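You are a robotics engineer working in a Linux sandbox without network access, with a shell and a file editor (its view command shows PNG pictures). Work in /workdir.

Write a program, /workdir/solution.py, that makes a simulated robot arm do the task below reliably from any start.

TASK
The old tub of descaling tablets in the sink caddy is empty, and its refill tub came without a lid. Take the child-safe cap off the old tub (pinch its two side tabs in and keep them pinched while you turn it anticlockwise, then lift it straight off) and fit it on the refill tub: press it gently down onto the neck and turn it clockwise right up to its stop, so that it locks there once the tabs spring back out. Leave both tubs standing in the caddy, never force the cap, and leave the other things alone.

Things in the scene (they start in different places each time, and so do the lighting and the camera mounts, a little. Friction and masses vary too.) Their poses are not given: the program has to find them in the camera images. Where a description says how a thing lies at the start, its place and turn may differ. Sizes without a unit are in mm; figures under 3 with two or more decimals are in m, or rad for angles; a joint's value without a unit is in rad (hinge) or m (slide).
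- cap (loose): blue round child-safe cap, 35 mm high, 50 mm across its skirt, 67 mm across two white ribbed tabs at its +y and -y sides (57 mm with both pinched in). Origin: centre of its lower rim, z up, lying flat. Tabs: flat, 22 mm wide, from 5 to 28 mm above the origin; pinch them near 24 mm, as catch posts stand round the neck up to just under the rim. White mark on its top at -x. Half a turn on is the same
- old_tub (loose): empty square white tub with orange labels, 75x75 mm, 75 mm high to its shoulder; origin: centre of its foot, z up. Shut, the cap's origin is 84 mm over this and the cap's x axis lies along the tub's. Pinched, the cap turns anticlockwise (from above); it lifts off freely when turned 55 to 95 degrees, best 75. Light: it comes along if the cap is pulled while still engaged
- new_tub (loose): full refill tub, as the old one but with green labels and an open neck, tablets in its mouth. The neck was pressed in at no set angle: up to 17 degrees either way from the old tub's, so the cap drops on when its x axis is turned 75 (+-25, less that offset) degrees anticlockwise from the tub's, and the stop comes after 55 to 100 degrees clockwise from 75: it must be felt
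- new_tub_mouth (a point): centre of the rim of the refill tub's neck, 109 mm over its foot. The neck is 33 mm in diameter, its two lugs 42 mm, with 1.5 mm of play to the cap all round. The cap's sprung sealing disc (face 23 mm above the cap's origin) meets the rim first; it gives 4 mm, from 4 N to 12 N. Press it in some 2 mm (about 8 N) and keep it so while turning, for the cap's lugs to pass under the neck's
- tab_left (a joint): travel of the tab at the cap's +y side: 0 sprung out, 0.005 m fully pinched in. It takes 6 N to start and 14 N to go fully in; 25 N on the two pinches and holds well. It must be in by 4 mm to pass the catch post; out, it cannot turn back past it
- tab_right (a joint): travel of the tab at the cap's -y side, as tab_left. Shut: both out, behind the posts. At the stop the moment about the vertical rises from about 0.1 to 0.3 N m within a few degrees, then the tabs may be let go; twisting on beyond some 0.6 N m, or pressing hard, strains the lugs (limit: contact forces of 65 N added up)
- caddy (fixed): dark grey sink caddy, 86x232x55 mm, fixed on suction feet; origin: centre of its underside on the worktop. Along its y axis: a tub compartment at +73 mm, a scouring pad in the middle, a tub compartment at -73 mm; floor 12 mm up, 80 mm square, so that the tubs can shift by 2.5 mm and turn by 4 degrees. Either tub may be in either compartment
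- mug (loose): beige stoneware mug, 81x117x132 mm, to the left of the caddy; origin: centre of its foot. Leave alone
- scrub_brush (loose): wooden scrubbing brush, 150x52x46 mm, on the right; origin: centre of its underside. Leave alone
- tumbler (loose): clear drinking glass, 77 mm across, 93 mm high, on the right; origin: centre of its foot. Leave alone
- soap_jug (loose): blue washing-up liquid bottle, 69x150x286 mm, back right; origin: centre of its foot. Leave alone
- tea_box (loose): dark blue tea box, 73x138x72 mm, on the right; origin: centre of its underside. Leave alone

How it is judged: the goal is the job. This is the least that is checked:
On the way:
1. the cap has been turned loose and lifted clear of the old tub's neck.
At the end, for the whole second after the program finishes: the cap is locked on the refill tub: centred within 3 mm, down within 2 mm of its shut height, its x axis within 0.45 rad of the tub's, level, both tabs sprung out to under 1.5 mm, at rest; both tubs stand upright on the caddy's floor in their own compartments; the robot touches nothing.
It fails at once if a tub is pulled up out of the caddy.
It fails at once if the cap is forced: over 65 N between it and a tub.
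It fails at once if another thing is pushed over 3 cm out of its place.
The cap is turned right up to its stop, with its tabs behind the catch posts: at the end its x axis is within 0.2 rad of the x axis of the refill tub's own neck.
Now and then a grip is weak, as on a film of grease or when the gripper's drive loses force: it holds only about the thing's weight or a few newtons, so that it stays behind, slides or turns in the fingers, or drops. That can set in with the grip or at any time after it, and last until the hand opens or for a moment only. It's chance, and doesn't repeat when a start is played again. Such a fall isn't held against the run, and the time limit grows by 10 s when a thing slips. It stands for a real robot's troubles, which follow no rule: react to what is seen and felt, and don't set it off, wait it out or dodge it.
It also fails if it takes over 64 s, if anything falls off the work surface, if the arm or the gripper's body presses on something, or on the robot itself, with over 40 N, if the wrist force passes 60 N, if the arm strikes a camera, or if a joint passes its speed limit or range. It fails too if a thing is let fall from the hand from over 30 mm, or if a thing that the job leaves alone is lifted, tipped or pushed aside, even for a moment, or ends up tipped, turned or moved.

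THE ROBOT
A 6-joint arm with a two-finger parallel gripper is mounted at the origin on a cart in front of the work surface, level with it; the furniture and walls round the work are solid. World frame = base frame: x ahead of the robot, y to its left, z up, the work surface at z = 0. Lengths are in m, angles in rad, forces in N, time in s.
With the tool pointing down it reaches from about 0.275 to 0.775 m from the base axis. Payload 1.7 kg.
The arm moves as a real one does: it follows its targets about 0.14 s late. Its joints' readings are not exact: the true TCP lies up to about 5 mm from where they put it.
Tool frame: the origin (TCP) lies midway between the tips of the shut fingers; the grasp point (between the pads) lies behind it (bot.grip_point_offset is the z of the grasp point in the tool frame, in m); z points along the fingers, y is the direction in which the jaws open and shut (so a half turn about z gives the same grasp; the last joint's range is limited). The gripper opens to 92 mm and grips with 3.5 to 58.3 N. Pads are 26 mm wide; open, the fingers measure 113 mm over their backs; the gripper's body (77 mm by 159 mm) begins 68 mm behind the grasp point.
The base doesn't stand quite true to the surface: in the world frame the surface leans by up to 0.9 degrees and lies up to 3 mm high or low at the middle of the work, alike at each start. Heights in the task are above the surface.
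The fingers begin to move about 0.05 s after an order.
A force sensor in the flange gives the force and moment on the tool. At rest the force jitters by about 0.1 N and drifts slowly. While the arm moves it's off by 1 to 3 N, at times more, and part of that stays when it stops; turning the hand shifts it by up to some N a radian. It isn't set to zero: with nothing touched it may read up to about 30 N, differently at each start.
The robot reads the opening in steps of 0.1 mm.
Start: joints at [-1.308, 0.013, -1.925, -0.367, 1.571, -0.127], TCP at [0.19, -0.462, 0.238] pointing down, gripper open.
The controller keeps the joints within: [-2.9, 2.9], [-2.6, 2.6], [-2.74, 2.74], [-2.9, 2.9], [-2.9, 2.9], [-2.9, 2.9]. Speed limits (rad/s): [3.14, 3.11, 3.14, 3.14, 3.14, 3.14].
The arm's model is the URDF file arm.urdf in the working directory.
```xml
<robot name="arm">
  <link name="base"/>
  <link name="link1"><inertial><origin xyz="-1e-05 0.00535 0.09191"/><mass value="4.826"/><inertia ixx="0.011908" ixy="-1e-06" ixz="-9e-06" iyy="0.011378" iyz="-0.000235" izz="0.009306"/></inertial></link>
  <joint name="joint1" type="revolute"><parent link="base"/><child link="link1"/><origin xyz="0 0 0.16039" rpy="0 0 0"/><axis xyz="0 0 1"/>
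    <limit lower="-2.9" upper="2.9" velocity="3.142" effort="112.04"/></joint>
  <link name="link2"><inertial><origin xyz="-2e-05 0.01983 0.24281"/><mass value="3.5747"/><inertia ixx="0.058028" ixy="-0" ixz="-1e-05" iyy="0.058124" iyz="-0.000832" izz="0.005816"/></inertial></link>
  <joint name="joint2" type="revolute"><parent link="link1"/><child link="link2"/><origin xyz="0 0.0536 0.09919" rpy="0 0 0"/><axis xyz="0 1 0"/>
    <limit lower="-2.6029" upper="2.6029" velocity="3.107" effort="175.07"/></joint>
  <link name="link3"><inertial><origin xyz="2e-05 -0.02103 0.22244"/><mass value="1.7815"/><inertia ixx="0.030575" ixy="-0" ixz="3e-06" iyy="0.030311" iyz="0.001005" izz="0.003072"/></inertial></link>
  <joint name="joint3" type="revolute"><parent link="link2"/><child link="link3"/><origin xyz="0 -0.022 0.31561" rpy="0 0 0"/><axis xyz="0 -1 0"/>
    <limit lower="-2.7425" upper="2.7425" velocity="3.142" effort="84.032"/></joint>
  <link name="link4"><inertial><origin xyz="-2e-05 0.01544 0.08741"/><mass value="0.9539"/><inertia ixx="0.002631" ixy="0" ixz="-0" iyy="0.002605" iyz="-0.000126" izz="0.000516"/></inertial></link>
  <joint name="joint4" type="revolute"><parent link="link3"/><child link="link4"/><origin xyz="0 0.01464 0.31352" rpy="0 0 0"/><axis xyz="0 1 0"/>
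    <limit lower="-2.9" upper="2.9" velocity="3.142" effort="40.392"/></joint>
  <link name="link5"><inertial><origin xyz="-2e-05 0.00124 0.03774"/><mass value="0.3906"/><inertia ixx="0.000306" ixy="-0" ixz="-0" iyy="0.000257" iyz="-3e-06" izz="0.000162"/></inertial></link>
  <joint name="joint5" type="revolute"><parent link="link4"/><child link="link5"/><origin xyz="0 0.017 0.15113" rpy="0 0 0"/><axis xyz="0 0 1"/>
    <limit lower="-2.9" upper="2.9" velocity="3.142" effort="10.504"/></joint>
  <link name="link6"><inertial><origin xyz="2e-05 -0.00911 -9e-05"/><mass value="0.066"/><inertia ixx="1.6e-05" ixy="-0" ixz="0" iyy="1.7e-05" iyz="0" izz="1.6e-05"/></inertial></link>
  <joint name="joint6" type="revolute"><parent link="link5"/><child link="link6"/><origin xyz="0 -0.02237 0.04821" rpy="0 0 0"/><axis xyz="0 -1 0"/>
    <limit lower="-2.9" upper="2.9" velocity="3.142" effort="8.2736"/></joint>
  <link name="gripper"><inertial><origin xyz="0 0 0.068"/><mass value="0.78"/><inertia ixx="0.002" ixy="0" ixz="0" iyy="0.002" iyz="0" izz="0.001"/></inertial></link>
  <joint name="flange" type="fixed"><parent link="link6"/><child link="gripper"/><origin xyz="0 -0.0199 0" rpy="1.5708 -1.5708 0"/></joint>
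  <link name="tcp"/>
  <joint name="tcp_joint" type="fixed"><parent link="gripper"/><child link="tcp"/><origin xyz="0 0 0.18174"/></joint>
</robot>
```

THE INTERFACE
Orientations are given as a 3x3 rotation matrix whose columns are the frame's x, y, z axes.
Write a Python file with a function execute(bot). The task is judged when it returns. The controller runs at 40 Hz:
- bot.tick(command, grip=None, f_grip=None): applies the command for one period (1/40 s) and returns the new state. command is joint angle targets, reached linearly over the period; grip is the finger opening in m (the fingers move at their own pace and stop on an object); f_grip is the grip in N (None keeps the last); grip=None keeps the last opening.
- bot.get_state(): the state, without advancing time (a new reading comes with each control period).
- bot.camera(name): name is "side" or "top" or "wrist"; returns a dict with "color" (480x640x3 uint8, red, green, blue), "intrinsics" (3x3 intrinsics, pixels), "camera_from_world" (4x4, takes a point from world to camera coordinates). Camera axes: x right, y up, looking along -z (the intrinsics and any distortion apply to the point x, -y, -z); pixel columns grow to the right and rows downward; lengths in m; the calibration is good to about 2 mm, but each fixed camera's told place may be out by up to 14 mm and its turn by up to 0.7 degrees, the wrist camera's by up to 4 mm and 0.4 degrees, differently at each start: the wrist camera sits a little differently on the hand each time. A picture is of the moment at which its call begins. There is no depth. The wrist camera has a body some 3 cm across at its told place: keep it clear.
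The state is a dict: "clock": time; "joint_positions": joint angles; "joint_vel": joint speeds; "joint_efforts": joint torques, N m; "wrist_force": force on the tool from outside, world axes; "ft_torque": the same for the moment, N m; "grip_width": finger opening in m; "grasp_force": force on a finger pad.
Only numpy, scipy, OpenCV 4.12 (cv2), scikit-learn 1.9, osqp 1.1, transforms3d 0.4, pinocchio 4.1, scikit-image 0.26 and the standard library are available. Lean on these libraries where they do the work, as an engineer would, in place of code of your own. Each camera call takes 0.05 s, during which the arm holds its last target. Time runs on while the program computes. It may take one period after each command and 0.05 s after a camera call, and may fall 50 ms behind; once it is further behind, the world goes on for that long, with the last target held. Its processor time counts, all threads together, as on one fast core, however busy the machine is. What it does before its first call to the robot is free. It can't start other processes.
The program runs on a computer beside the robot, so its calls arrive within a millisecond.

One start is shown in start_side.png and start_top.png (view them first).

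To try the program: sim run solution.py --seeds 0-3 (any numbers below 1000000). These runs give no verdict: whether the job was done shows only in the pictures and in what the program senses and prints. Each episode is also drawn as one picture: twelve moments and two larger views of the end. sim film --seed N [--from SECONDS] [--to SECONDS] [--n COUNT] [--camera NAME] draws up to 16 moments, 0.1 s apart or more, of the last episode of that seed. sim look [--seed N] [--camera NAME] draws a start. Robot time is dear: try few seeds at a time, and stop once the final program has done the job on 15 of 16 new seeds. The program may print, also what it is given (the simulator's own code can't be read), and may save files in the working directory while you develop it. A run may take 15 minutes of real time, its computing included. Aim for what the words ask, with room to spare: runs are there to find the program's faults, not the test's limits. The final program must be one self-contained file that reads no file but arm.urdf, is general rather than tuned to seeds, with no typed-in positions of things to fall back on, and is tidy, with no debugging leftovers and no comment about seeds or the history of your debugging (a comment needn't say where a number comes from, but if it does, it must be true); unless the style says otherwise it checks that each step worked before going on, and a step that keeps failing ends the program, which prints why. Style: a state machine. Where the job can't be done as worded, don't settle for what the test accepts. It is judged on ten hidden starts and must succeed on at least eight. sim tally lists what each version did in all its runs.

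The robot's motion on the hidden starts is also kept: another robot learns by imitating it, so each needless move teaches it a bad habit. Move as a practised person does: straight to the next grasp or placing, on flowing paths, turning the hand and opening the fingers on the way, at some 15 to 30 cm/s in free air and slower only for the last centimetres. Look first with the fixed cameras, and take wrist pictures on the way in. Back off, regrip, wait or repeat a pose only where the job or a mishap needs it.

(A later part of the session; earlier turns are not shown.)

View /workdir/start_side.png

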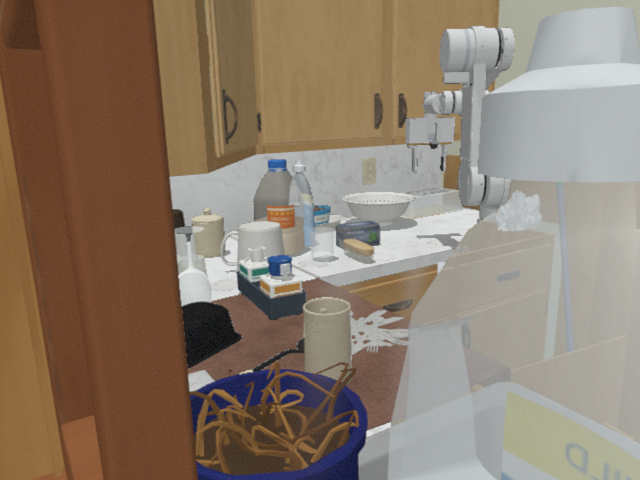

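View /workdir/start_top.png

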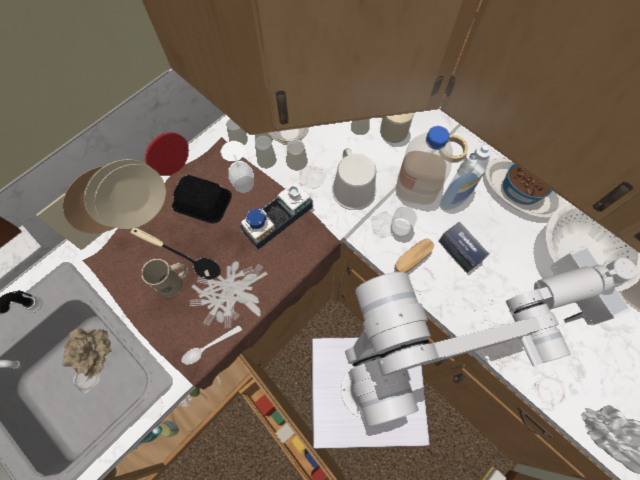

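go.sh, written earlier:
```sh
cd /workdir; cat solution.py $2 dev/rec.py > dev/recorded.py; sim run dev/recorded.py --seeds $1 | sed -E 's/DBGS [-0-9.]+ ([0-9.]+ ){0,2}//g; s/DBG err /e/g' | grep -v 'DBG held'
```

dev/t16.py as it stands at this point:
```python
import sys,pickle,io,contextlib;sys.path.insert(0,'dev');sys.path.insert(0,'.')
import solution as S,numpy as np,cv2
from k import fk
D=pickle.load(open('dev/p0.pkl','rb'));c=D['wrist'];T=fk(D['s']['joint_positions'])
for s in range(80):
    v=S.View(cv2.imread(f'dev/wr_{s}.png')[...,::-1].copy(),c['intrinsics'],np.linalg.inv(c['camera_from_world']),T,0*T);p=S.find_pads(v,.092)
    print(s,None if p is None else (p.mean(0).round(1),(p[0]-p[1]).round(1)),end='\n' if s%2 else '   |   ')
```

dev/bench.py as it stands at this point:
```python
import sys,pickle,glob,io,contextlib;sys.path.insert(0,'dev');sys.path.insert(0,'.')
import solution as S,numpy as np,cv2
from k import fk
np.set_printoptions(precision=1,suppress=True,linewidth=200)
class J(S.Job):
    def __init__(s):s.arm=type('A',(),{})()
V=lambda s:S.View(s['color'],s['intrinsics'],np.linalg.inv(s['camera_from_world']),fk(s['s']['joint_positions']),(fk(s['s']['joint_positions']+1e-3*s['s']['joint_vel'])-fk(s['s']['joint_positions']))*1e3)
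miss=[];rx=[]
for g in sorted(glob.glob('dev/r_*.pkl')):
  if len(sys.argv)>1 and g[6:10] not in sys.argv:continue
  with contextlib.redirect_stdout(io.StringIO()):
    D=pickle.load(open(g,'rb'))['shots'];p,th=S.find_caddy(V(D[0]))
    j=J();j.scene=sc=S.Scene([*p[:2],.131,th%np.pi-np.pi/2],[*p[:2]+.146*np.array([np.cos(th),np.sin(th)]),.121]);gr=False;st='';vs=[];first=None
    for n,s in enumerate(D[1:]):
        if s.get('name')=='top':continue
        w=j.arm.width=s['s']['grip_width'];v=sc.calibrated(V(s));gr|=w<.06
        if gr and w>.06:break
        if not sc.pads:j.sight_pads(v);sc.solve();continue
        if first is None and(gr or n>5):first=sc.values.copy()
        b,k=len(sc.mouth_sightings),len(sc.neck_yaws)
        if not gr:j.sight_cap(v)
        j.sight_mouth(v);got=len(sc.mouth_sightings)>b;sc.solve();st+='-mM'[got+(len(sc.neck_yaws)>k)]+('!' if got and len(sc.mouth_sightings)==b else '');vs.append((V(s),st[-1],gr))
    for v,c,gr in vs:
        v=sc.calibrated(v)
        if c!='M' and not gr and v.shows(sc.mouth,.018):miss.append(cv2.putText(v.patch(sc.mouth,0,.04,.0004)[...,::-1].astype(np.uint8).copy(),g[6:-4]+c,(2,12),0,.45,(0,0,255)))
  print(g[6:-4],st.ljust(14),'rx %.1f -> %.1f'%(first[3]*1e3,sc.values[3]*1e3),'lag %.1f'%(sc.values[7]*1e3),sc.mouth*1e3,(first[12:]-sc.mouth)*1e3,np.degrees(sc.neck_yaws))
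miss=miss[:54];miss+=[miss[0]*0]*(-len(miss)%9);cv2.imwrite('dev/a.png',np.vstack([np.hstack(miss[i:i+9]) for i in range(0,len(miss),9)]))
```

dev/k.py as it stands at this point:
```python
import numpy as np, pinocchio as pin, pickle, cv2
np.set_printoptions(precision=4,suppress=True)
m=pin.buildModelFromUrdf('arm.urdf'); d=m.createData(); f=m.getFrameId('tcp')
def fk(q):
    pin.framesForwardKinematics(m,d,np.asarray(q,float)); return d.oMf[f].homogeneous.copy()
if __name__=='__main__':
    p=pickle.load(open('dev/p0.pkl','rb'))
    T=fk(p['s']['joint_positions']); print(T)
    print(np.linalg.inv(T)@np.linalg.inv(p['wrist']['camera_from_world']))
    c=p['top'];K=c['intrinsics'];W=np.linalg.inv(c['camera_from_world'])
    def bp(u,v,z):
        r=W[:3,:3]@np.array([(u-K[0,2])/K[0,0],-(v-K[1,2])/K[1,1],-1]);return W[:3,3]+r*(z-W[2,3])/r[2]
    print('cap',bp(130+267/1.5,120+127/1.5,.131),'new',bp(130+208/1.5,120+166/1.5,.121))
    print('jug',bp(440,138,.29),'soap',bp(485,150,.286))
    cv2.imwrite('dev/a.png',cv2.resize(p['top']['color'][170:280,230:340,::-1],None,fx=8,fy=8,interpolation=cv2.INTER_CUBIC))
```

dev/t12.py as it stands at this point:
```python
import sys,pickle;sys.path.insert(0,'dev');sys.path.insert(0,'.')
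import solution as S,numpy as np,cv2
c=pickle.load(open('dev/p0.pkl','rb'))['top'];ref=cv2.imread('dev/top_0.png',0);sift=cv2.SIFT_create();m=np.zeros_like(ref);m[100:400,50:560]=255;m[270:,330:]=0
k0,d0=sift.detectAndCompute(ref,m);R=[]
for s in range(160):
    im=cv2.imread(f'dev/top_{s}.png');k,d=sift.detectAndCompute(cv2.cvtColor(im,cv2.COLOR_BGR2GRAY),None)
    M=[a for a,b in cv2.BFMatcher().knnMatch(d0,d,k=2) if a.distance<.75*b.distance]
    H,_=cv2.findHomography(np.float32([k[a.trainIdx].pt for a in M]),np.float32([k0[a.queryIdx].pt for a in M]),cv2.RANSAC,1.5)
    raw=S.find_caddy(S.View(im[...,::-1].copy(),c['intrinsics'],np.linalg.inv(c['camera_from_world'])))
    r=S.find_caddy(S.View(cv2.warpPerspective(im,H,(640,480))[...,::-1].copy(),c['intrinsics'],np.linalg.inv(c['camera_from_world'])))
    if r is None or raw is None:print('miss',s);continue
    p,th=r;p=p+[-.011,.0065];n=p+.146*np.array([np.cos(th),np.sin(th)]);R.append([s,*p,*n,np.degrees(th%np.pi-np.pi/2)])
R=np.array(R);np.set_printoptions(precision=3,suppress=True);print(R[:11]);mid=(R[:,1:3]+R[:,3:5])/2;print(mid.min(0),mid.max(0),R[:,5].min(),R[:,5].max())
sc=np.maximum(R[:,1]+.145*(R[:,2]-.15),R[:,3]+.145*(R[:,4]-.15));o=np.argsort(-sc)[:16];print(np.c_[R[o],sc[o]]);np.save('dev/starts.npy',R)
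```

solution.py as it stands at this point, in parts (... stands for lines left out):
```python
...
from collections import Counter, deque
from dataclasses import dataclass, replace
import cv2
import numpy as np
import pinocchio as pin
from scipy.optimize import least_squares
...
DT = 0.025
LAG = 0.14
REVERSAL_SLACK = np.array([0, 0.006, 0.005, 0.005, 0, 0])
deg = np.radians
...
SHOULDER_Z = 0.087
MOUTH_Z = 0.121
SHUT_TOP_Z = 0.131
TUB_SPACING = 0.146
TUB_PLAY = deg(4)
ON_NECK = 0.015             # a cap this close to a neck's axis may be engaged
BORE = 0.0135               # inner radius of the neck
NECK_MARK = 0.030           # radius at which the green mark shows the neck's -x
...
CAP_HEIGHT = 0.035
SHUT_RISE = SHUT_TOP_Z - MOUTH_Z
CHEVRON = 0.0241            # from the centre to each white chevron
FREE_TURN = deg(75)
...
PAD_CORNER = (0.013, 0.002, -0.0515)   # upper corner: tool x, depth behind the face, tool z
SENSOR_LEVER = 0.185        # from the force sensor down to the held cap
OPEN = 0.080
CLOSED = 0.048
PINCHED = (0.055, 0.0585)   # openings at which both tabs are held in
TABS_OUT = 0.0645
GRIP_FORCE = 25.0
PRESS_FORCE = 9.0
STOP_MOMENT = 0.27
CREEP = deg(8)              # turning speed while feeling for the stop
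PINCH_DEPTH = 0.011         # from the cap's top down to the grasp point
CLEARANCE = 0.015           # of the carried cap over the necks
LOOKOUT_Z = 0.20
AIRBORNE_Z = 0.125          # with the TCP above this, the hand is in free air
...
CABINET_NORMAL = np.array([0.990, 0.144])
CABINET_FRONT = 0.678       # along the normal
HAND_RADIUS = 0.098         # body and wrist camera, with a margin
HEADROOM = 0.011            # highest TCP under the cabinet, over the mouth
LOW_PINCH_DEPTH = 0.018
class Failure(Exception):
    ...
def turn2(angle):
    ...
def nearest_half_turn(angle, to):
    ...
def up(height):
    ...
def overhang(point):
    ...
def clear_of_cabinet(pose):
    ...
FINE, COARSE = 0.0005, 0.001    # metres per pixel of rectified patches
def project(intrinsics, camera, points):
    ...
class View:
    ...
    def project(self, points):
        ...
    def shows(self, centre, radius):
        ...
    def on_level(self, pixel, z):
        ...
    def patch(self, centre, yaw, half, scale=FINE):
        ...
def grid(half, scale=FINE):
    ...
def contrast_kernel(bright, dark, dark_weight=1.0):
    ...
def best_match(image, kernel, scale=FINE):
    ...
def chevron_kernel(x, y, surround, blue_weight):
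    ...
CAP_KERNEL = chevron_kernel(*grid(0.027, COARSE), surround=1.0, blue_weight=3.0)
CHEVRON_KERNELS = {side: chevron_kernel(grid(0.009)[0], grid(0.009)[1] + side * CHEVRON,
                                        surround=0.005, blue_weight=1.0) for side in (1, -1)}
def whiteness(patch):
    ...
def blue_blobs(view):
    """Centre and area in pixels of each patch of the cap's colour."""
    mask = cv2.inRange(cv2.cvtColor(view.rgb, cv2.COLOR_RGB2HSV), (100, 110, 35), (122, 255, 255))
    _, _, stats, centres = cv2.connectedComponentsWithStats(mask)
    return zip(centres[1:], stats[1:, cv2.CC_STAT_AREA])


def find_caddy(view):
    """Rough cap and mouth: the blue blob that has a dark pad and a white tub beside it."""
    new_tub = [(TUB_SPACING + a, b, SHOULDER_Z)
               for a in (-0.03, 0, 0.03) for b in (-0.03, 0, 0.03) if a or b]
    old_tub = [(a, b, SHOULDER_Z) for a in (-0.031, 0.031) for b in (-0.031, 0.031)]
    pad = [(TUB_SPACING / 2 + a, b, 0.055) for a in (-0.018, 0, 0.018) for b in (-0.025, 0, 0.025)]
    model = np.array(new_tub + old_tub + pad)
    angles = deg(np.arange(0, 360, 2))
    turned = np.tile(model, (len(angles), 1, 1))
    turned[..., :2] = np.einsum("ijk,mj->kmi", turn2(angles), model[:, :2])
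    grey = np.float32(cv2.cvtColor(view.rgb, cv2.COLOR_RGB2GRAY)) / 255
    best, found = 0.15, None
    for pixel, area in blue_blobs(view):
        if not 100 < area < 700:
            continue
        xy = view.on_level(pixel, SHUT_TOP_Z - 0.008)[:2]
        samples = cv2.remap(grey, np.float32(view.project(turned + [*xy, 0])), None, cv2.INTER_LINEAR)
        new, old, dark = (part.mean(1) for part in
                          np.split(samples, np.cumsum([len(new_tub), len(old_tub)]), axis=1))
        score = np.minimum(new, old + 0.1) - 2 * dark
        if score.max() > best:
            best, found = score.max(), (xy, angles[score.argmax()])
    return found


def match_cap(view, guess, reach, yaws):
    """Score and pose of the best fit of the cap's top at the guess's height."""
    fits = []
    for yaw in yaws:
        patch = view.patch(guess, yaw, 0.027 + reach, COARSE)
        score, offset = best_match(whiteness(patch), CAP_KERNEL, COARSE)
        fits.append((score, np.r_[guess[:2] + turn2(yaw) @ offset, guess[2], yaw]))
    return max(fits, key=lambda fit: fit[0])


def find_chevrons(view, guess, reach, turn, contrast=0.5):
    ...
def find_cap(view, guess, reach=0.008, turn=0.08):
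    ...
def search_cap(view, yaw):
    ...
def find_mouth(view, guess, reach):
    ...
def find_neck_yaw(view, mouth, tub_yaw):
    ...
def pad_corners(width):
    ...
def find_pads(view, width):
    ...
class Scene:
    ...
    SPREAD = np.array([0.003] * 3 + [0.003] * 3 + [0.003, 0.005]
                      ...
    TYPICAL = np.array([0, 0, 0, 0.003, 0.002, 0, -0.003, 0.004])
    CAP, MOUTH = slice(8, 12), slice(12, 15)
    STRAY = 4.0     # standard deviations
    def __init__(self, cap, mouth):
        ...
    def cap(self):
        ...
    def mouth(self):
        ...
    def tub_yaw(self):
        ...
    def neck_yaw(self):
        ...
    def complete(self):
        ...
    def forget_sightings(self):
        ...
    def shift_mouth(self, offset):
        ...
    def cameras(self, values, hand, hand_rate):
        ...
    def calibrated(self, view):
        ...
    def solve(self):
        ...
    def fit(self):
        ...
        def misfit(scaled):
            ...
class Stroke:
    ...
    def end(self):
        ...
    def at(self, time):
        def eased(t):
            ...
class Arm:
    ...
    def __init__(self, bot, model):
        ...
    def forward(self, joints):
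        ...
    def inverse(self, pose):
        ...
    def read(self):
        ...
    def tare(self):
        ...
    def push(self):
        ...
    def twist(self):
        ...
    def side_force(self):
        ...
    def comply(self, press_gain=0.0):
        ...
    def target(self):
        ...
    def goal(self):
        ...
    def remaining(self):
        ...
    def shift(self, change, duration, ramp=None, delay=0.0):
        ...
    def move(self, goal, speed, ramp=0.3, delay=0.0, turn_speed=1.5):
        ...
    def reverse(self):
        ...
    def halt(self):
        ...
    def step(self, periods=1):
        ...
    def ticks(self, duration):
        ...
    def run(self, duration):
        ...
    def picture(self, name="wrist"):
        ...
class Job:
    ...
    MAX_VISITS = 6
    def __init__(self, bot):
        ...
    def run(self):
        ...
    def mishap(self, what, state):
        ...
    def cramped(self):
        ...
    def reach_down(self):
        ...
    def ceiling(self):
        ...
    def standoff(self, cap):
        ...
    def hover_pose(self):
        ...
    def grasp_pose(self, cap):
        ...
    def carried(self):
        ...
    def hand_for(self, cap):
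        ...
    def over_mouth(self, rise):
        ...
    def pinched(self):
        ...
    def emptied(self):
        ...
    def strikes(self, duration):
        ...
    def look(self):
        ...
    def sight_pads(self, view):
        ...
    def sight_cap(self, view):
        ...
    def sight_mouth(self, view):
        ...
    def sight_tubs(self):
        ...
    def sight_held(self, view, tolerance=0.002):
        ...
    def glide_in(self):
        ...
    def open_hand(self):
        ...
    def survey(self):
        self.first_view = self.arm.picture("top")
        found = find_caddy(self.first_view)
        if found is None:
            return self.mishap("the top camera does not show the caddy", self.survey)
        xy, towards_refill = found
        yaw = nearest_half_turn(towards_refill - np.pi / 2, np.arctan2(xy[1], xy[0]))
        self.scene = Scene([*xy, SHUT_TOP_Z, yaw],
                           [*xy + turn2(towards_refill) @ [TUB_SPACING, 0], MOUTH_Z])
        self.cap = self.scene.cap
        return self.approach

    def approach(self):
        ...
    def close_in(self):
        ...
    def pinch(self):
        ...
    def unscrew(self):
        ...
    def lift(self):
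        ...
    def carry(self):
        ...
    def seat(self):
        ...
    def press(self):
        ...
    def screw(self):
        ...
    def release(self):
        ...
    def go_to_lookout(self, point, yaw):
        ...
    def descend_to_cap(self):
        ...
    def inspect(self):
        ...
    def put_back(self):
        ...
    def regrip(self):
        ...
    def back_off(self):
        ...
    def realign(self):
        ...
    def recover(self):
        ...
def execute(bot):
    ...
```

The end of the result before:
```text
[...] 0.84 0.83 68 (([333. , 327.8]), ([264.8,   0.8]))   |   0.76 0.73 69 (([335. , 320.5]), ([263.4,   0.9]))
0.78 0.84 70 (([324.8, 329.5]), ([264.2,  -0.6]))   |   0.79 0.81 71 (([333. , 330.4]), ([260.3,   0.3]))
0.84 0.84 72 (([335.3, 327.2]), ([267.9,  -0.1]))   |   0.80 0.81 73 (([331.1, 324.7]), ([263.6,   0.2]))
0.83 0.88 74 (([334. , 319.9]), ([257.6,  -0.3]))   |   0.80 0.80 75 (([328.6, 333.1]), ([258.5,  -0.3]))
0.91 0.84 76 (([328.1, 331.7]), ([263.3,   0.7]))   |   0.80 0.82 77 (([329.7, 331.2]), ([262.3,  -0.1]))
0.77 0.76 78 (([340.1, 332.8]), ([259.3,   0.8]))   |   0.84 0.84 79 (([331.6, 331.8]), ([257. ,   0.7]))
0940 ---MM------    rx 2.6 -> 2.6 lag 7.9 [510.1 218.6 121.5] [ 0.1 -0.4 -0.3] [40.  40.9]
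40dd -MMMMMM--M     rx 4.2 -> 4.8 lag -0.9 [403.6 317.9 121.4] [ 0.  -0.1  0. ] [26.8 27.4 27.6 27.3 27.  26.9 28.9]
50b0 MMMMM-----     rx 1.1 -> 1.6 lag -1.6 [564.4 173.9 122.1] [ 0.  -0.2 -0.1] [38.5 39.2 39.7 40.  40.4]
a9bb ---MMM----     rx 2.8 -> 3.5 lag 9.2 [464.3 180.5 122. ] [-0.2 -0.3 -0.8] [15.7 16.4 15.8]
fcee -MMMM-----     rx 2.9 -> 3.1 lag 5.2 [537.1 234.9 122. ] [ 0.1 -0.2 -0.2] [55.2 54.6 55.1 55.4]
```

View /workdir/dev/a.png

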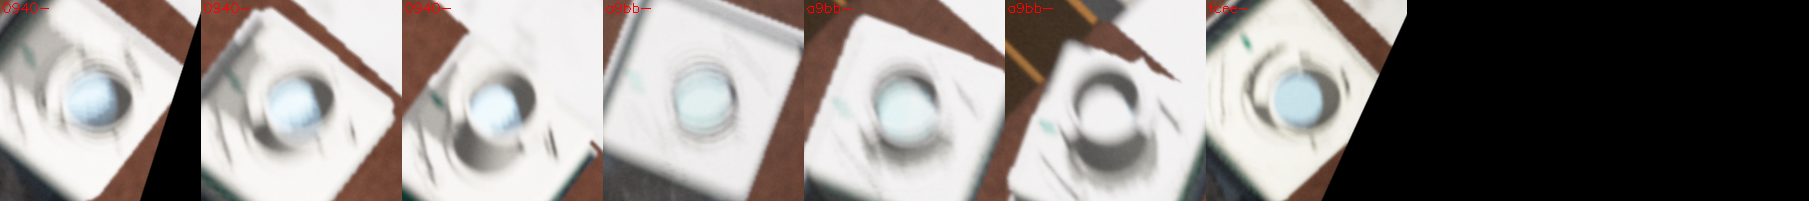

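```bash
cd /workdir; python - <<'E'
import cv2,numpy as np
I=[cv2.resize(cv2.imread(f'dev/wr_{s}.png'),(240,180),interpolation=cv2.INTER_AREA) for s in range(80)]
cv2.imwrite('dev/c.png',np.vstack([np.hstack(I[i:i+8]) for i in range(0,80,8)]))
E
cat > dev/t17.py <<'E'
exec(open('dev/bench.py').read().split('miss=[]')[0])
rng=np.random.default_rng(0);yy,xx=np.mgrid[:480,:640]
for alpha in(0,.3,.5):
  bad=n=0;E=[]
  for g in sorted(glob.glob('dev/r_*.pkl')):
    for s in [s for s in pickle.load(open(g,'rb'))['shots'] if s['s']['grip_width']<.058][:3]:
        v=V(s);T=v.hand;guess=np.r_[T[:3,3]+[0,0,.025],np.arctan2(T[1,0],T[0,0])]
        with contextlib.redirect_stdout(io.StringIO()):
            ref=S.find_cap(v,guess)
            if ref is None:print('noref',g);continue
            c=rng.uniform([270,260],[400,380]);a=alpha*np.exp(-((xx-c[0])**2+(yy-c[1])**2)/2/35**2)[...,None]
            v.rgb=np.uint8(v.rgb*(1-a)+a*170);r=S.find_cap(v,ref)
        n+=1
        if r is None:bad+=1
        else:E.append(abs(r-ref)[:3]*1e3)
  print(alpha,bad,n,np.max(E,0))
E
python dev/t17.py | cut -c1-200
```

View /workdir/dev/c.png

```text
0 0 63 [0.7 0.9 1. ]
0.3 0 63 [0.7 0.9 1. ]
0.5 20 63 [0.7 0.8 1. ]
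```

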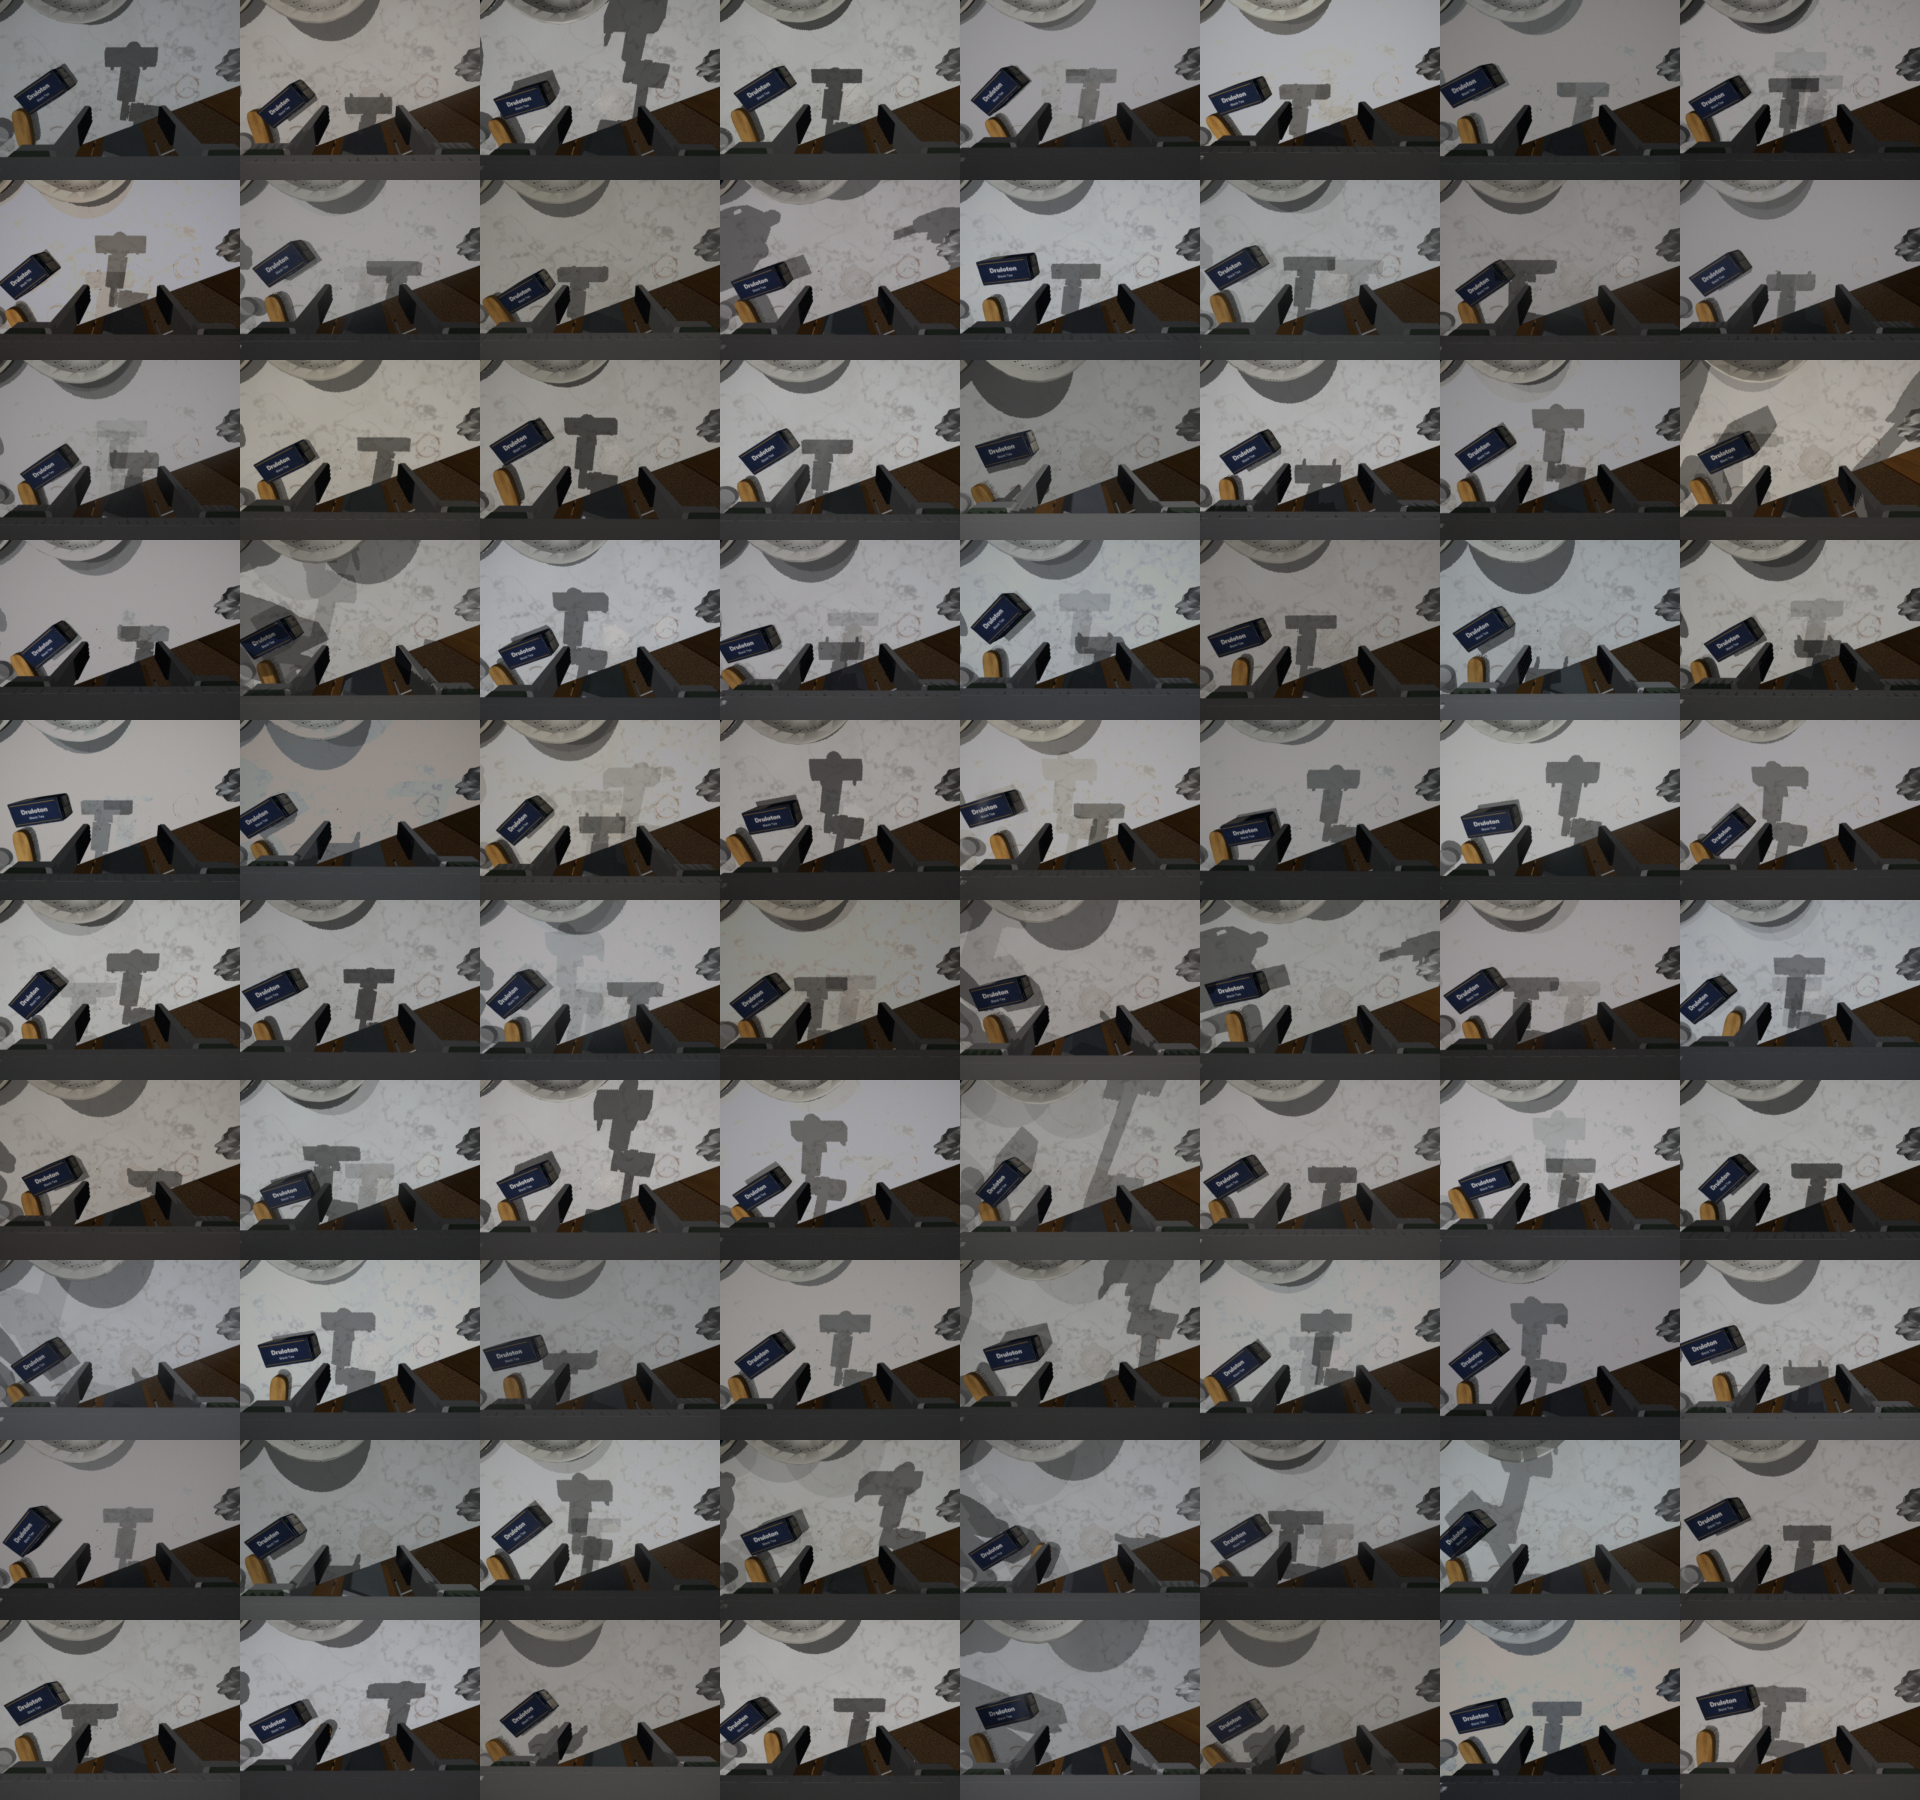

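```bash
cd /workdir; cat > dev/t18.py <<'E'
import sys,pickle;sys.path.insert(0,'dev');sys.path.insert(0,'.')
import numpy as np,cv2
src=open('solution.py').read().replace("        if score.max() > best:","        LOG.append((round(float(score.max()),2),int(area),xy[1]>0))\n        if score.max() > best:").replace("100 < area < 700","60 < area < 700")
G={'LOG':[],'__name__':'solution'};import solution;exec(src,G)
c=pickle.load(open('dev/p0.pkl','rb'))['top'];A=[];B=[]
for s in range(160):
    G['LOG'].clear();G['find_caddy'](G['View'](cv2.imread(f'dev/top_{s}.png')[...,::-1].copy(),c['intrinsics'],np.linalg.inv(c['camera_from_world']),None,None))
    A.append((max([l[:2] for l in G['LOG'] if l[2]],default=(-1,0)),s));B.append(max([l[0] for l in G['LOG'] if not l[2]],default=-1))
print(sorted(A)[:6],sorted(A,key=lambda a:a[0][1])[:6],sorted(B)[-6:],min(a[0][0]-b for a,b in zip(A,B)))
im=cv2.imread('dev/top_79.png');cv2.imwrite('dev/c.png',cv2.resize(im[140:300,200:360],None,fx=5,fy=5))
E
python dev/t18.py
cat > dev/f_weak.py <<'E'

_S={}
_c=getattr(Job,WHERE)
def _w(self):
    _S.setdefault('t',self.arm.state['clock']);return _c(self)
_w.__name__=WHERE;setattr(Job,WHERE,_w)
def FAULT(r,q,g,f):
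    if 't' in _S and r.b.get_state()['clock']>_S['t']+DELAY and not _S.get('over'):
        if g>.07 and _S.get('on'):_S['over']=1
        elif g<.05:f=3.5;_S['on']=1
    return q,g,f
E
i=19; for w in "unscrew 0.25" "lift 0.4" "carry 0.5" "screw 0.7"; do set -- $w; (echo; echo "WHERE='$1';DELAY=$2"; cat dev/f_weak.py) > dev/f.py; echo "=== $w"; sh dev/go.sh $i dev/f.py | grep -v '^ *e0'; i=$((i+1)); done
```

View /workdir/dev/c.png

```text
[((-1, 0), 79), ((0.22, 196), 135), ((0.23, 232), 127), ((0.25, 224), 151), ((0.26, 216), 41), ((0.27, 183), 72)] [((-1, 0), 79), ((0.3, 150), 158), ((0.31, 162), 138), ((0.28, 168), 86), ((0.31, 168), 144), ((0.35, 168), 146)] [0.22, 0.26, 0.27, 0.28, 0.29, 0.32] -0.5800000000000001
=== unscrew 0.25
seed 19: ran (15.75 s)
  peaks (forces smoothed over 0.04 s; joint_speed as a share of its limit): {'wrist_N': 9.79, 'joint_speed': 0.41}
  printed:
     0.00 s  survey
     0.00 s  approach
    DBGP 0.82 DBGP 0.75 e0.00 e0.00 e0.60 e1.49 e1.21  3.80 s  close_in
    e1.26 e1.38 DBG [  1.5   1.7  -0.8   0.7   2.6   1.7  -3.8  11.3 430.1 343.9 132.1 454.8 493.5 213.9 122.4] 5 5 [26.3 25.8 26.3 26.2] 26.0 0.0 0.0
     4.25 s  pinch
     4.65 s  unscrew
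             the cap does not turn freely
     4.95 s  regrip
    DBG regrip [ 0.1 -0.   0.2  5.8]
     5.38 s  pinch
     5.70 s  unscrew
     7.08 s  lift
     7.72 s  carry
    e1.35 DBG [  1.5   1.7  -0.8   0.8   2.6   1.7  -3.8  11.2 430.1 343.9 132.1 454.8 493.5 213.9 122.4] 5 [26.3 25.8 26.3 26.2]
     8.38 s  seat
     9.68 s  press
    DBG pressed [ 0.79  0.37 -0.25  0.24]
    10.03 s  screw
    DBG stop -8.2201799548067
    13.18 s  release
    DBG followed 0.066924
    DBG end [   0.91171737   -1.75176639    9.72885336 -120.82042581] 1.2976794767096815
    the cap is locked on the refill tub
    gaps []
    dev/r_6de1.pkl
    Mz range -0.06 0.33
    highest TCP under cabinet [0.0, 0.0]
seed 19 drawn, picture: /workdir/pics/film_33_19.png
1 run
=== lift 0.4
seed 20: ran (16.02 s)
  peaks (forces smoothed over 0.04 s; joint_speed as a share of its limit): {'wrist_N': 11.67, 'joint_speed': 0.41}
  printed:
     0.00 s  survey
     0.00 s  approach
    DBGP 0.84 DBGP 0.90 e0.00 e0.01 e0.28 e0.45 e0.39  3.62 s  close_in
     4.08 s  pinch
     4.47 s  unscrew
     5.85 s  lift
             the grip gave way
     6.30 s  put_back
     6.90 s  regrip
    DBG regrip [ 0.7 -0.1  1.7 30.8]
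     7.33 s  pinch
     7.65 s  unscrew
     7.72 s  lift
     8.35 s  carry
     9.00 s  seat
    10.32 s  press
    DBG pressed [0.86 0.23 0.26 0.04]
    10.65 s  screw
    DBG stop -5.488854584865057
    13.45 s  release
    DBG followed 0.067067
    DBG end [  0.46280424   0.22064257  10.85460618 -75.43622675] 1.1666771696517346
    the cap is locked on the refill tub
    gaps []
    dev/r_0c6e.pkl
    Mz range -0.04 0.28
    highest TCP under cabinet [0.0, 0.0]
seed 20 drawn, picture: /workdir/pics/film_34_20.png
1 run
=== carry 0.5
seed 21: ran (17.02 s)
  peaks (forces smoothed over 0.04 s; joint_speed as a share of its limit): {'wrist_N': 11.52, 'joint_speed': 0.41}
  printed:
     0.00 s  survey
     0.00 s  approach
    DBGP 0.80 DBGP 0.76 e0.00 e0.03 e0.28 e0.46 e0.62  3.55 s  close_in
     4.00 s  pinch
     4.40 s  unscrew
     5.80 s  lift
     6.45 s  carry
     7.10 s  seat
             the cap landed on the edge of the neck
     8.18 s  realign
    DBG side [-2.68895702 -0.62295776]
     8.50 s  seat
     9.93 s  press
             the grip gave way
     9.95 s  regrip
    DBG regrip [ 1.3 -0.4  0.3 40.8]
    10.38 s  pinch
    11.20 s  press
    DBG pressed [ 2.68 -0.08 -0.15 44.53]
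    11.60 s  screw
    DBG stop -5.450412813984798
    14.45 s  release
    DBG followed 0.066924
    DBG end [ -0.04514801   0.34074015  10.75266645 -78.44817611] 0.9556634126589221
    the cap is locked on the refill tub
    gaps []
    dev/r_3da8.pkl
    Mz range -0.06 0.28
    highest TCP under cabinet [0.0, 0.0]
seed 21 drawn, picture: /workdir/pics/film_35_21.png
1 run
=== screw 0.7
seed 22: ran (15.55 s)
  peaks (forces smoothed over 0.04 s; joint_speed as a share of its limit): {'wrist_N': 13.25, 'joint_speed': 0.41}
  printed:
     0.00 s  survey
     0.00 s  approach
    DBGP 0.78 DBGP 0.79 e0.00 e0.01 e0.26 e0.38 e0.52  3.52 s  close_in
     3.98 s  pinch
     4.38 s  unscrew
     5.75 s  lift
     6.42 s  carry
     7.22 s  seat
     8.55 s  press
    DBG pressed [ 0.88  0.06  0.5  -0.02]
     8.85 s  screw
             the grip gave way
     9.57 s  regrip
    DBG regrip [-0.4  0.   2.1  1.9]
    10.00 s  pinch
    10.32 s  press
    DBG pressed [   1.37    0.31    0.27 -471.34]
    10.72 s  screw
    DBG stop -4.264892277194212
    13.00 s  release
    DBG followed 0.066066
    DBG end [ -0.6183366   -0.50383615  10.6247805  -62.88907283] 0.6616138265609233
    the cap is locked on the refill tub
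    gaps []
    dev/r_ef38.pkl
    Mz range -0.04 0.29
    highest TCP under cabinet [0.1339, 0.1335]
seed 22 drawn, picture: /workdir/pics/film_36_22.png
1 run
```

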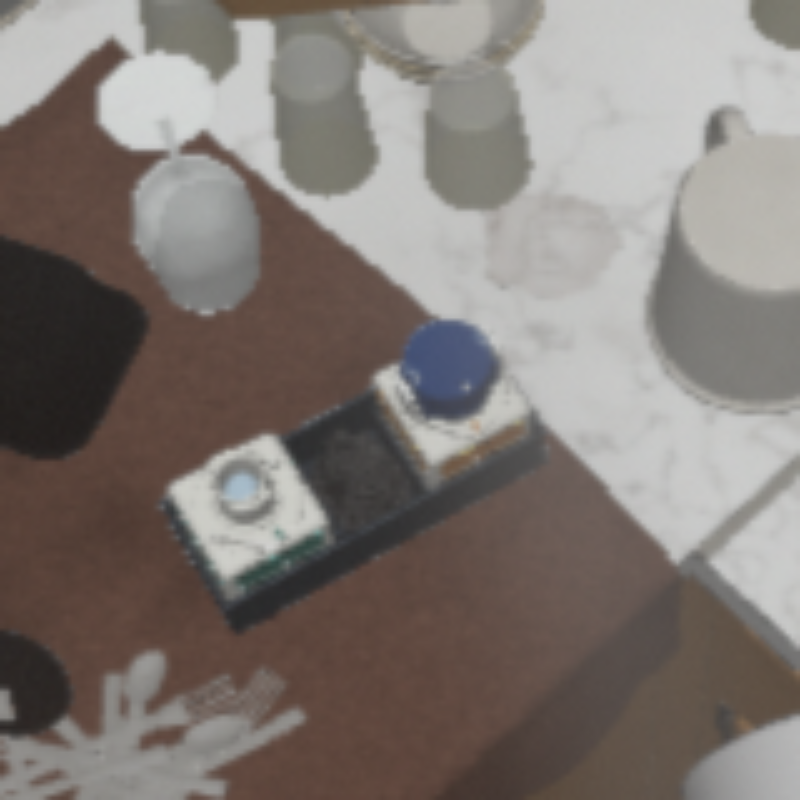

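```bash
cd /workdir; for s in $(seq 160 279); do p=$(sim look --seed $s --camera top | awk '{print $2}'); mv $p dev/top_$s.png; done
python - <<'E'
s=open('solution.py').read()
def between(a,b,new):
    global s
    i=s.index(a);j=s.index(b,i);s=s[:i]+new+s[j:]
s=s.replace("(100, 110, 35), (122, 255, 255))","(102, 70, 45), (125, 255, 255))\n    mask = cv2.morphologyEx(mask, cv2.MORPH_OPEN, np.ones((5, 5), np.uint8))")
between("def find_caddy","def match_cap",'''def find_caddy(view):
    """Rough place of the cap and direction of the refill tub, or None.

    The cap is the blue blob round which the caddy's pattern of white and dark fits best.
    """
    parts = [
        [(TUB_SPACING + a, b, SHOULDER_Z) for a in (-0.028, 0, 0.028) for b in (-0.028, 0, 0.028) if a or b],
        [(a, b, SHOULDER_Z) for a in (-0.031, 0.031) for b in (-0.031, 0.031)],
        [(TUB_SPACING / 2 + a, b, 0.055) for a in (-0.015, 0, 0.015) for b in (-0.025, 0, 0.025)],
        *([(a, b, 0.04) for a in np.linspace(-0.02, TUB_SPACING + 0.02, 10)] for b in (-0.043, 0.043))]
    model = np.vstack(parts)
    angles = deg(np.arange(0, 360, 2))
    turned = np.tile(model, (len(angles), 1, 1))
    turned[..., :2] = np.einsum("ijk,mj->kmi", turn2(angles), model[:, :2])
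    shade = np.log(np.maximum(np.float32(view.rgb.min(2)), 40))
    best, found = 0.5, None
    for pixel, area in blue_blobs(view):
        if not 80 < area < 700:
            continue
        xy = view.on_level(pixel, SHUT_TOP_Z - 0.008)[:2]
        samples = cv2.remap(shade, np.float32(view.project(turned + [*xy, 0])), None, cv2.INTER_LINEAR)
        refill, old_tub, pad, *walls = (part.mean(1) for part in np.split(
            samples, np.cumsum([len(part) for part in parts[:-1]]), axis=1))
        score = np.minimum(refill, old_tub + 0.3) - np.maximum(pad, np.minimum(*walls))
        if score.max() > best:
            best, found = score.max(), (xy, angles[score.argmax()])
    return found


''')
open('solution.py','w').write(s)
E
sed -i 's/range(160)/range(280)/' dev/t18.py; cat >> dev/t18.py <<'E'
R=np.load('dev/starts.npy');E=[]
for r in R:
    p,th=G['find_caddy'](G['View'](cv2.imread(f'dev/top_{int(r[0])}.png')[...,::-1].copy(),c['intrinsics'],np.linalg.inv(c['camera_from_world']),None,None));E.append(np.degrees(th%np.pi-np.pi/2)-r[5])
print(np.unique(np.round(E),return_counts=True))
E
python dev/t18.py
```

```text
[((1.01, 217), 135), ((1.05, 208), 83), ((1.08, 240), 41), ((1.1, 254), 127), ((1.11, 192), 158), ((1.13, 211), 100)] [((1.16, 185), 79), ((1.11, 192), 158), ((1.18, 194), 197), ((1.17, 196), 173), ((1.19, 199), 138), ((1.33, 199), 186)] [0.87, 0.88, 0.88, 0.89, 0.91, 0.91] 0.35
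(array([-6., -4., -2.,  0.,  2.,  4.,  6.]), array([ 2, 16, 33, 37, 47, 17,  7]))
```

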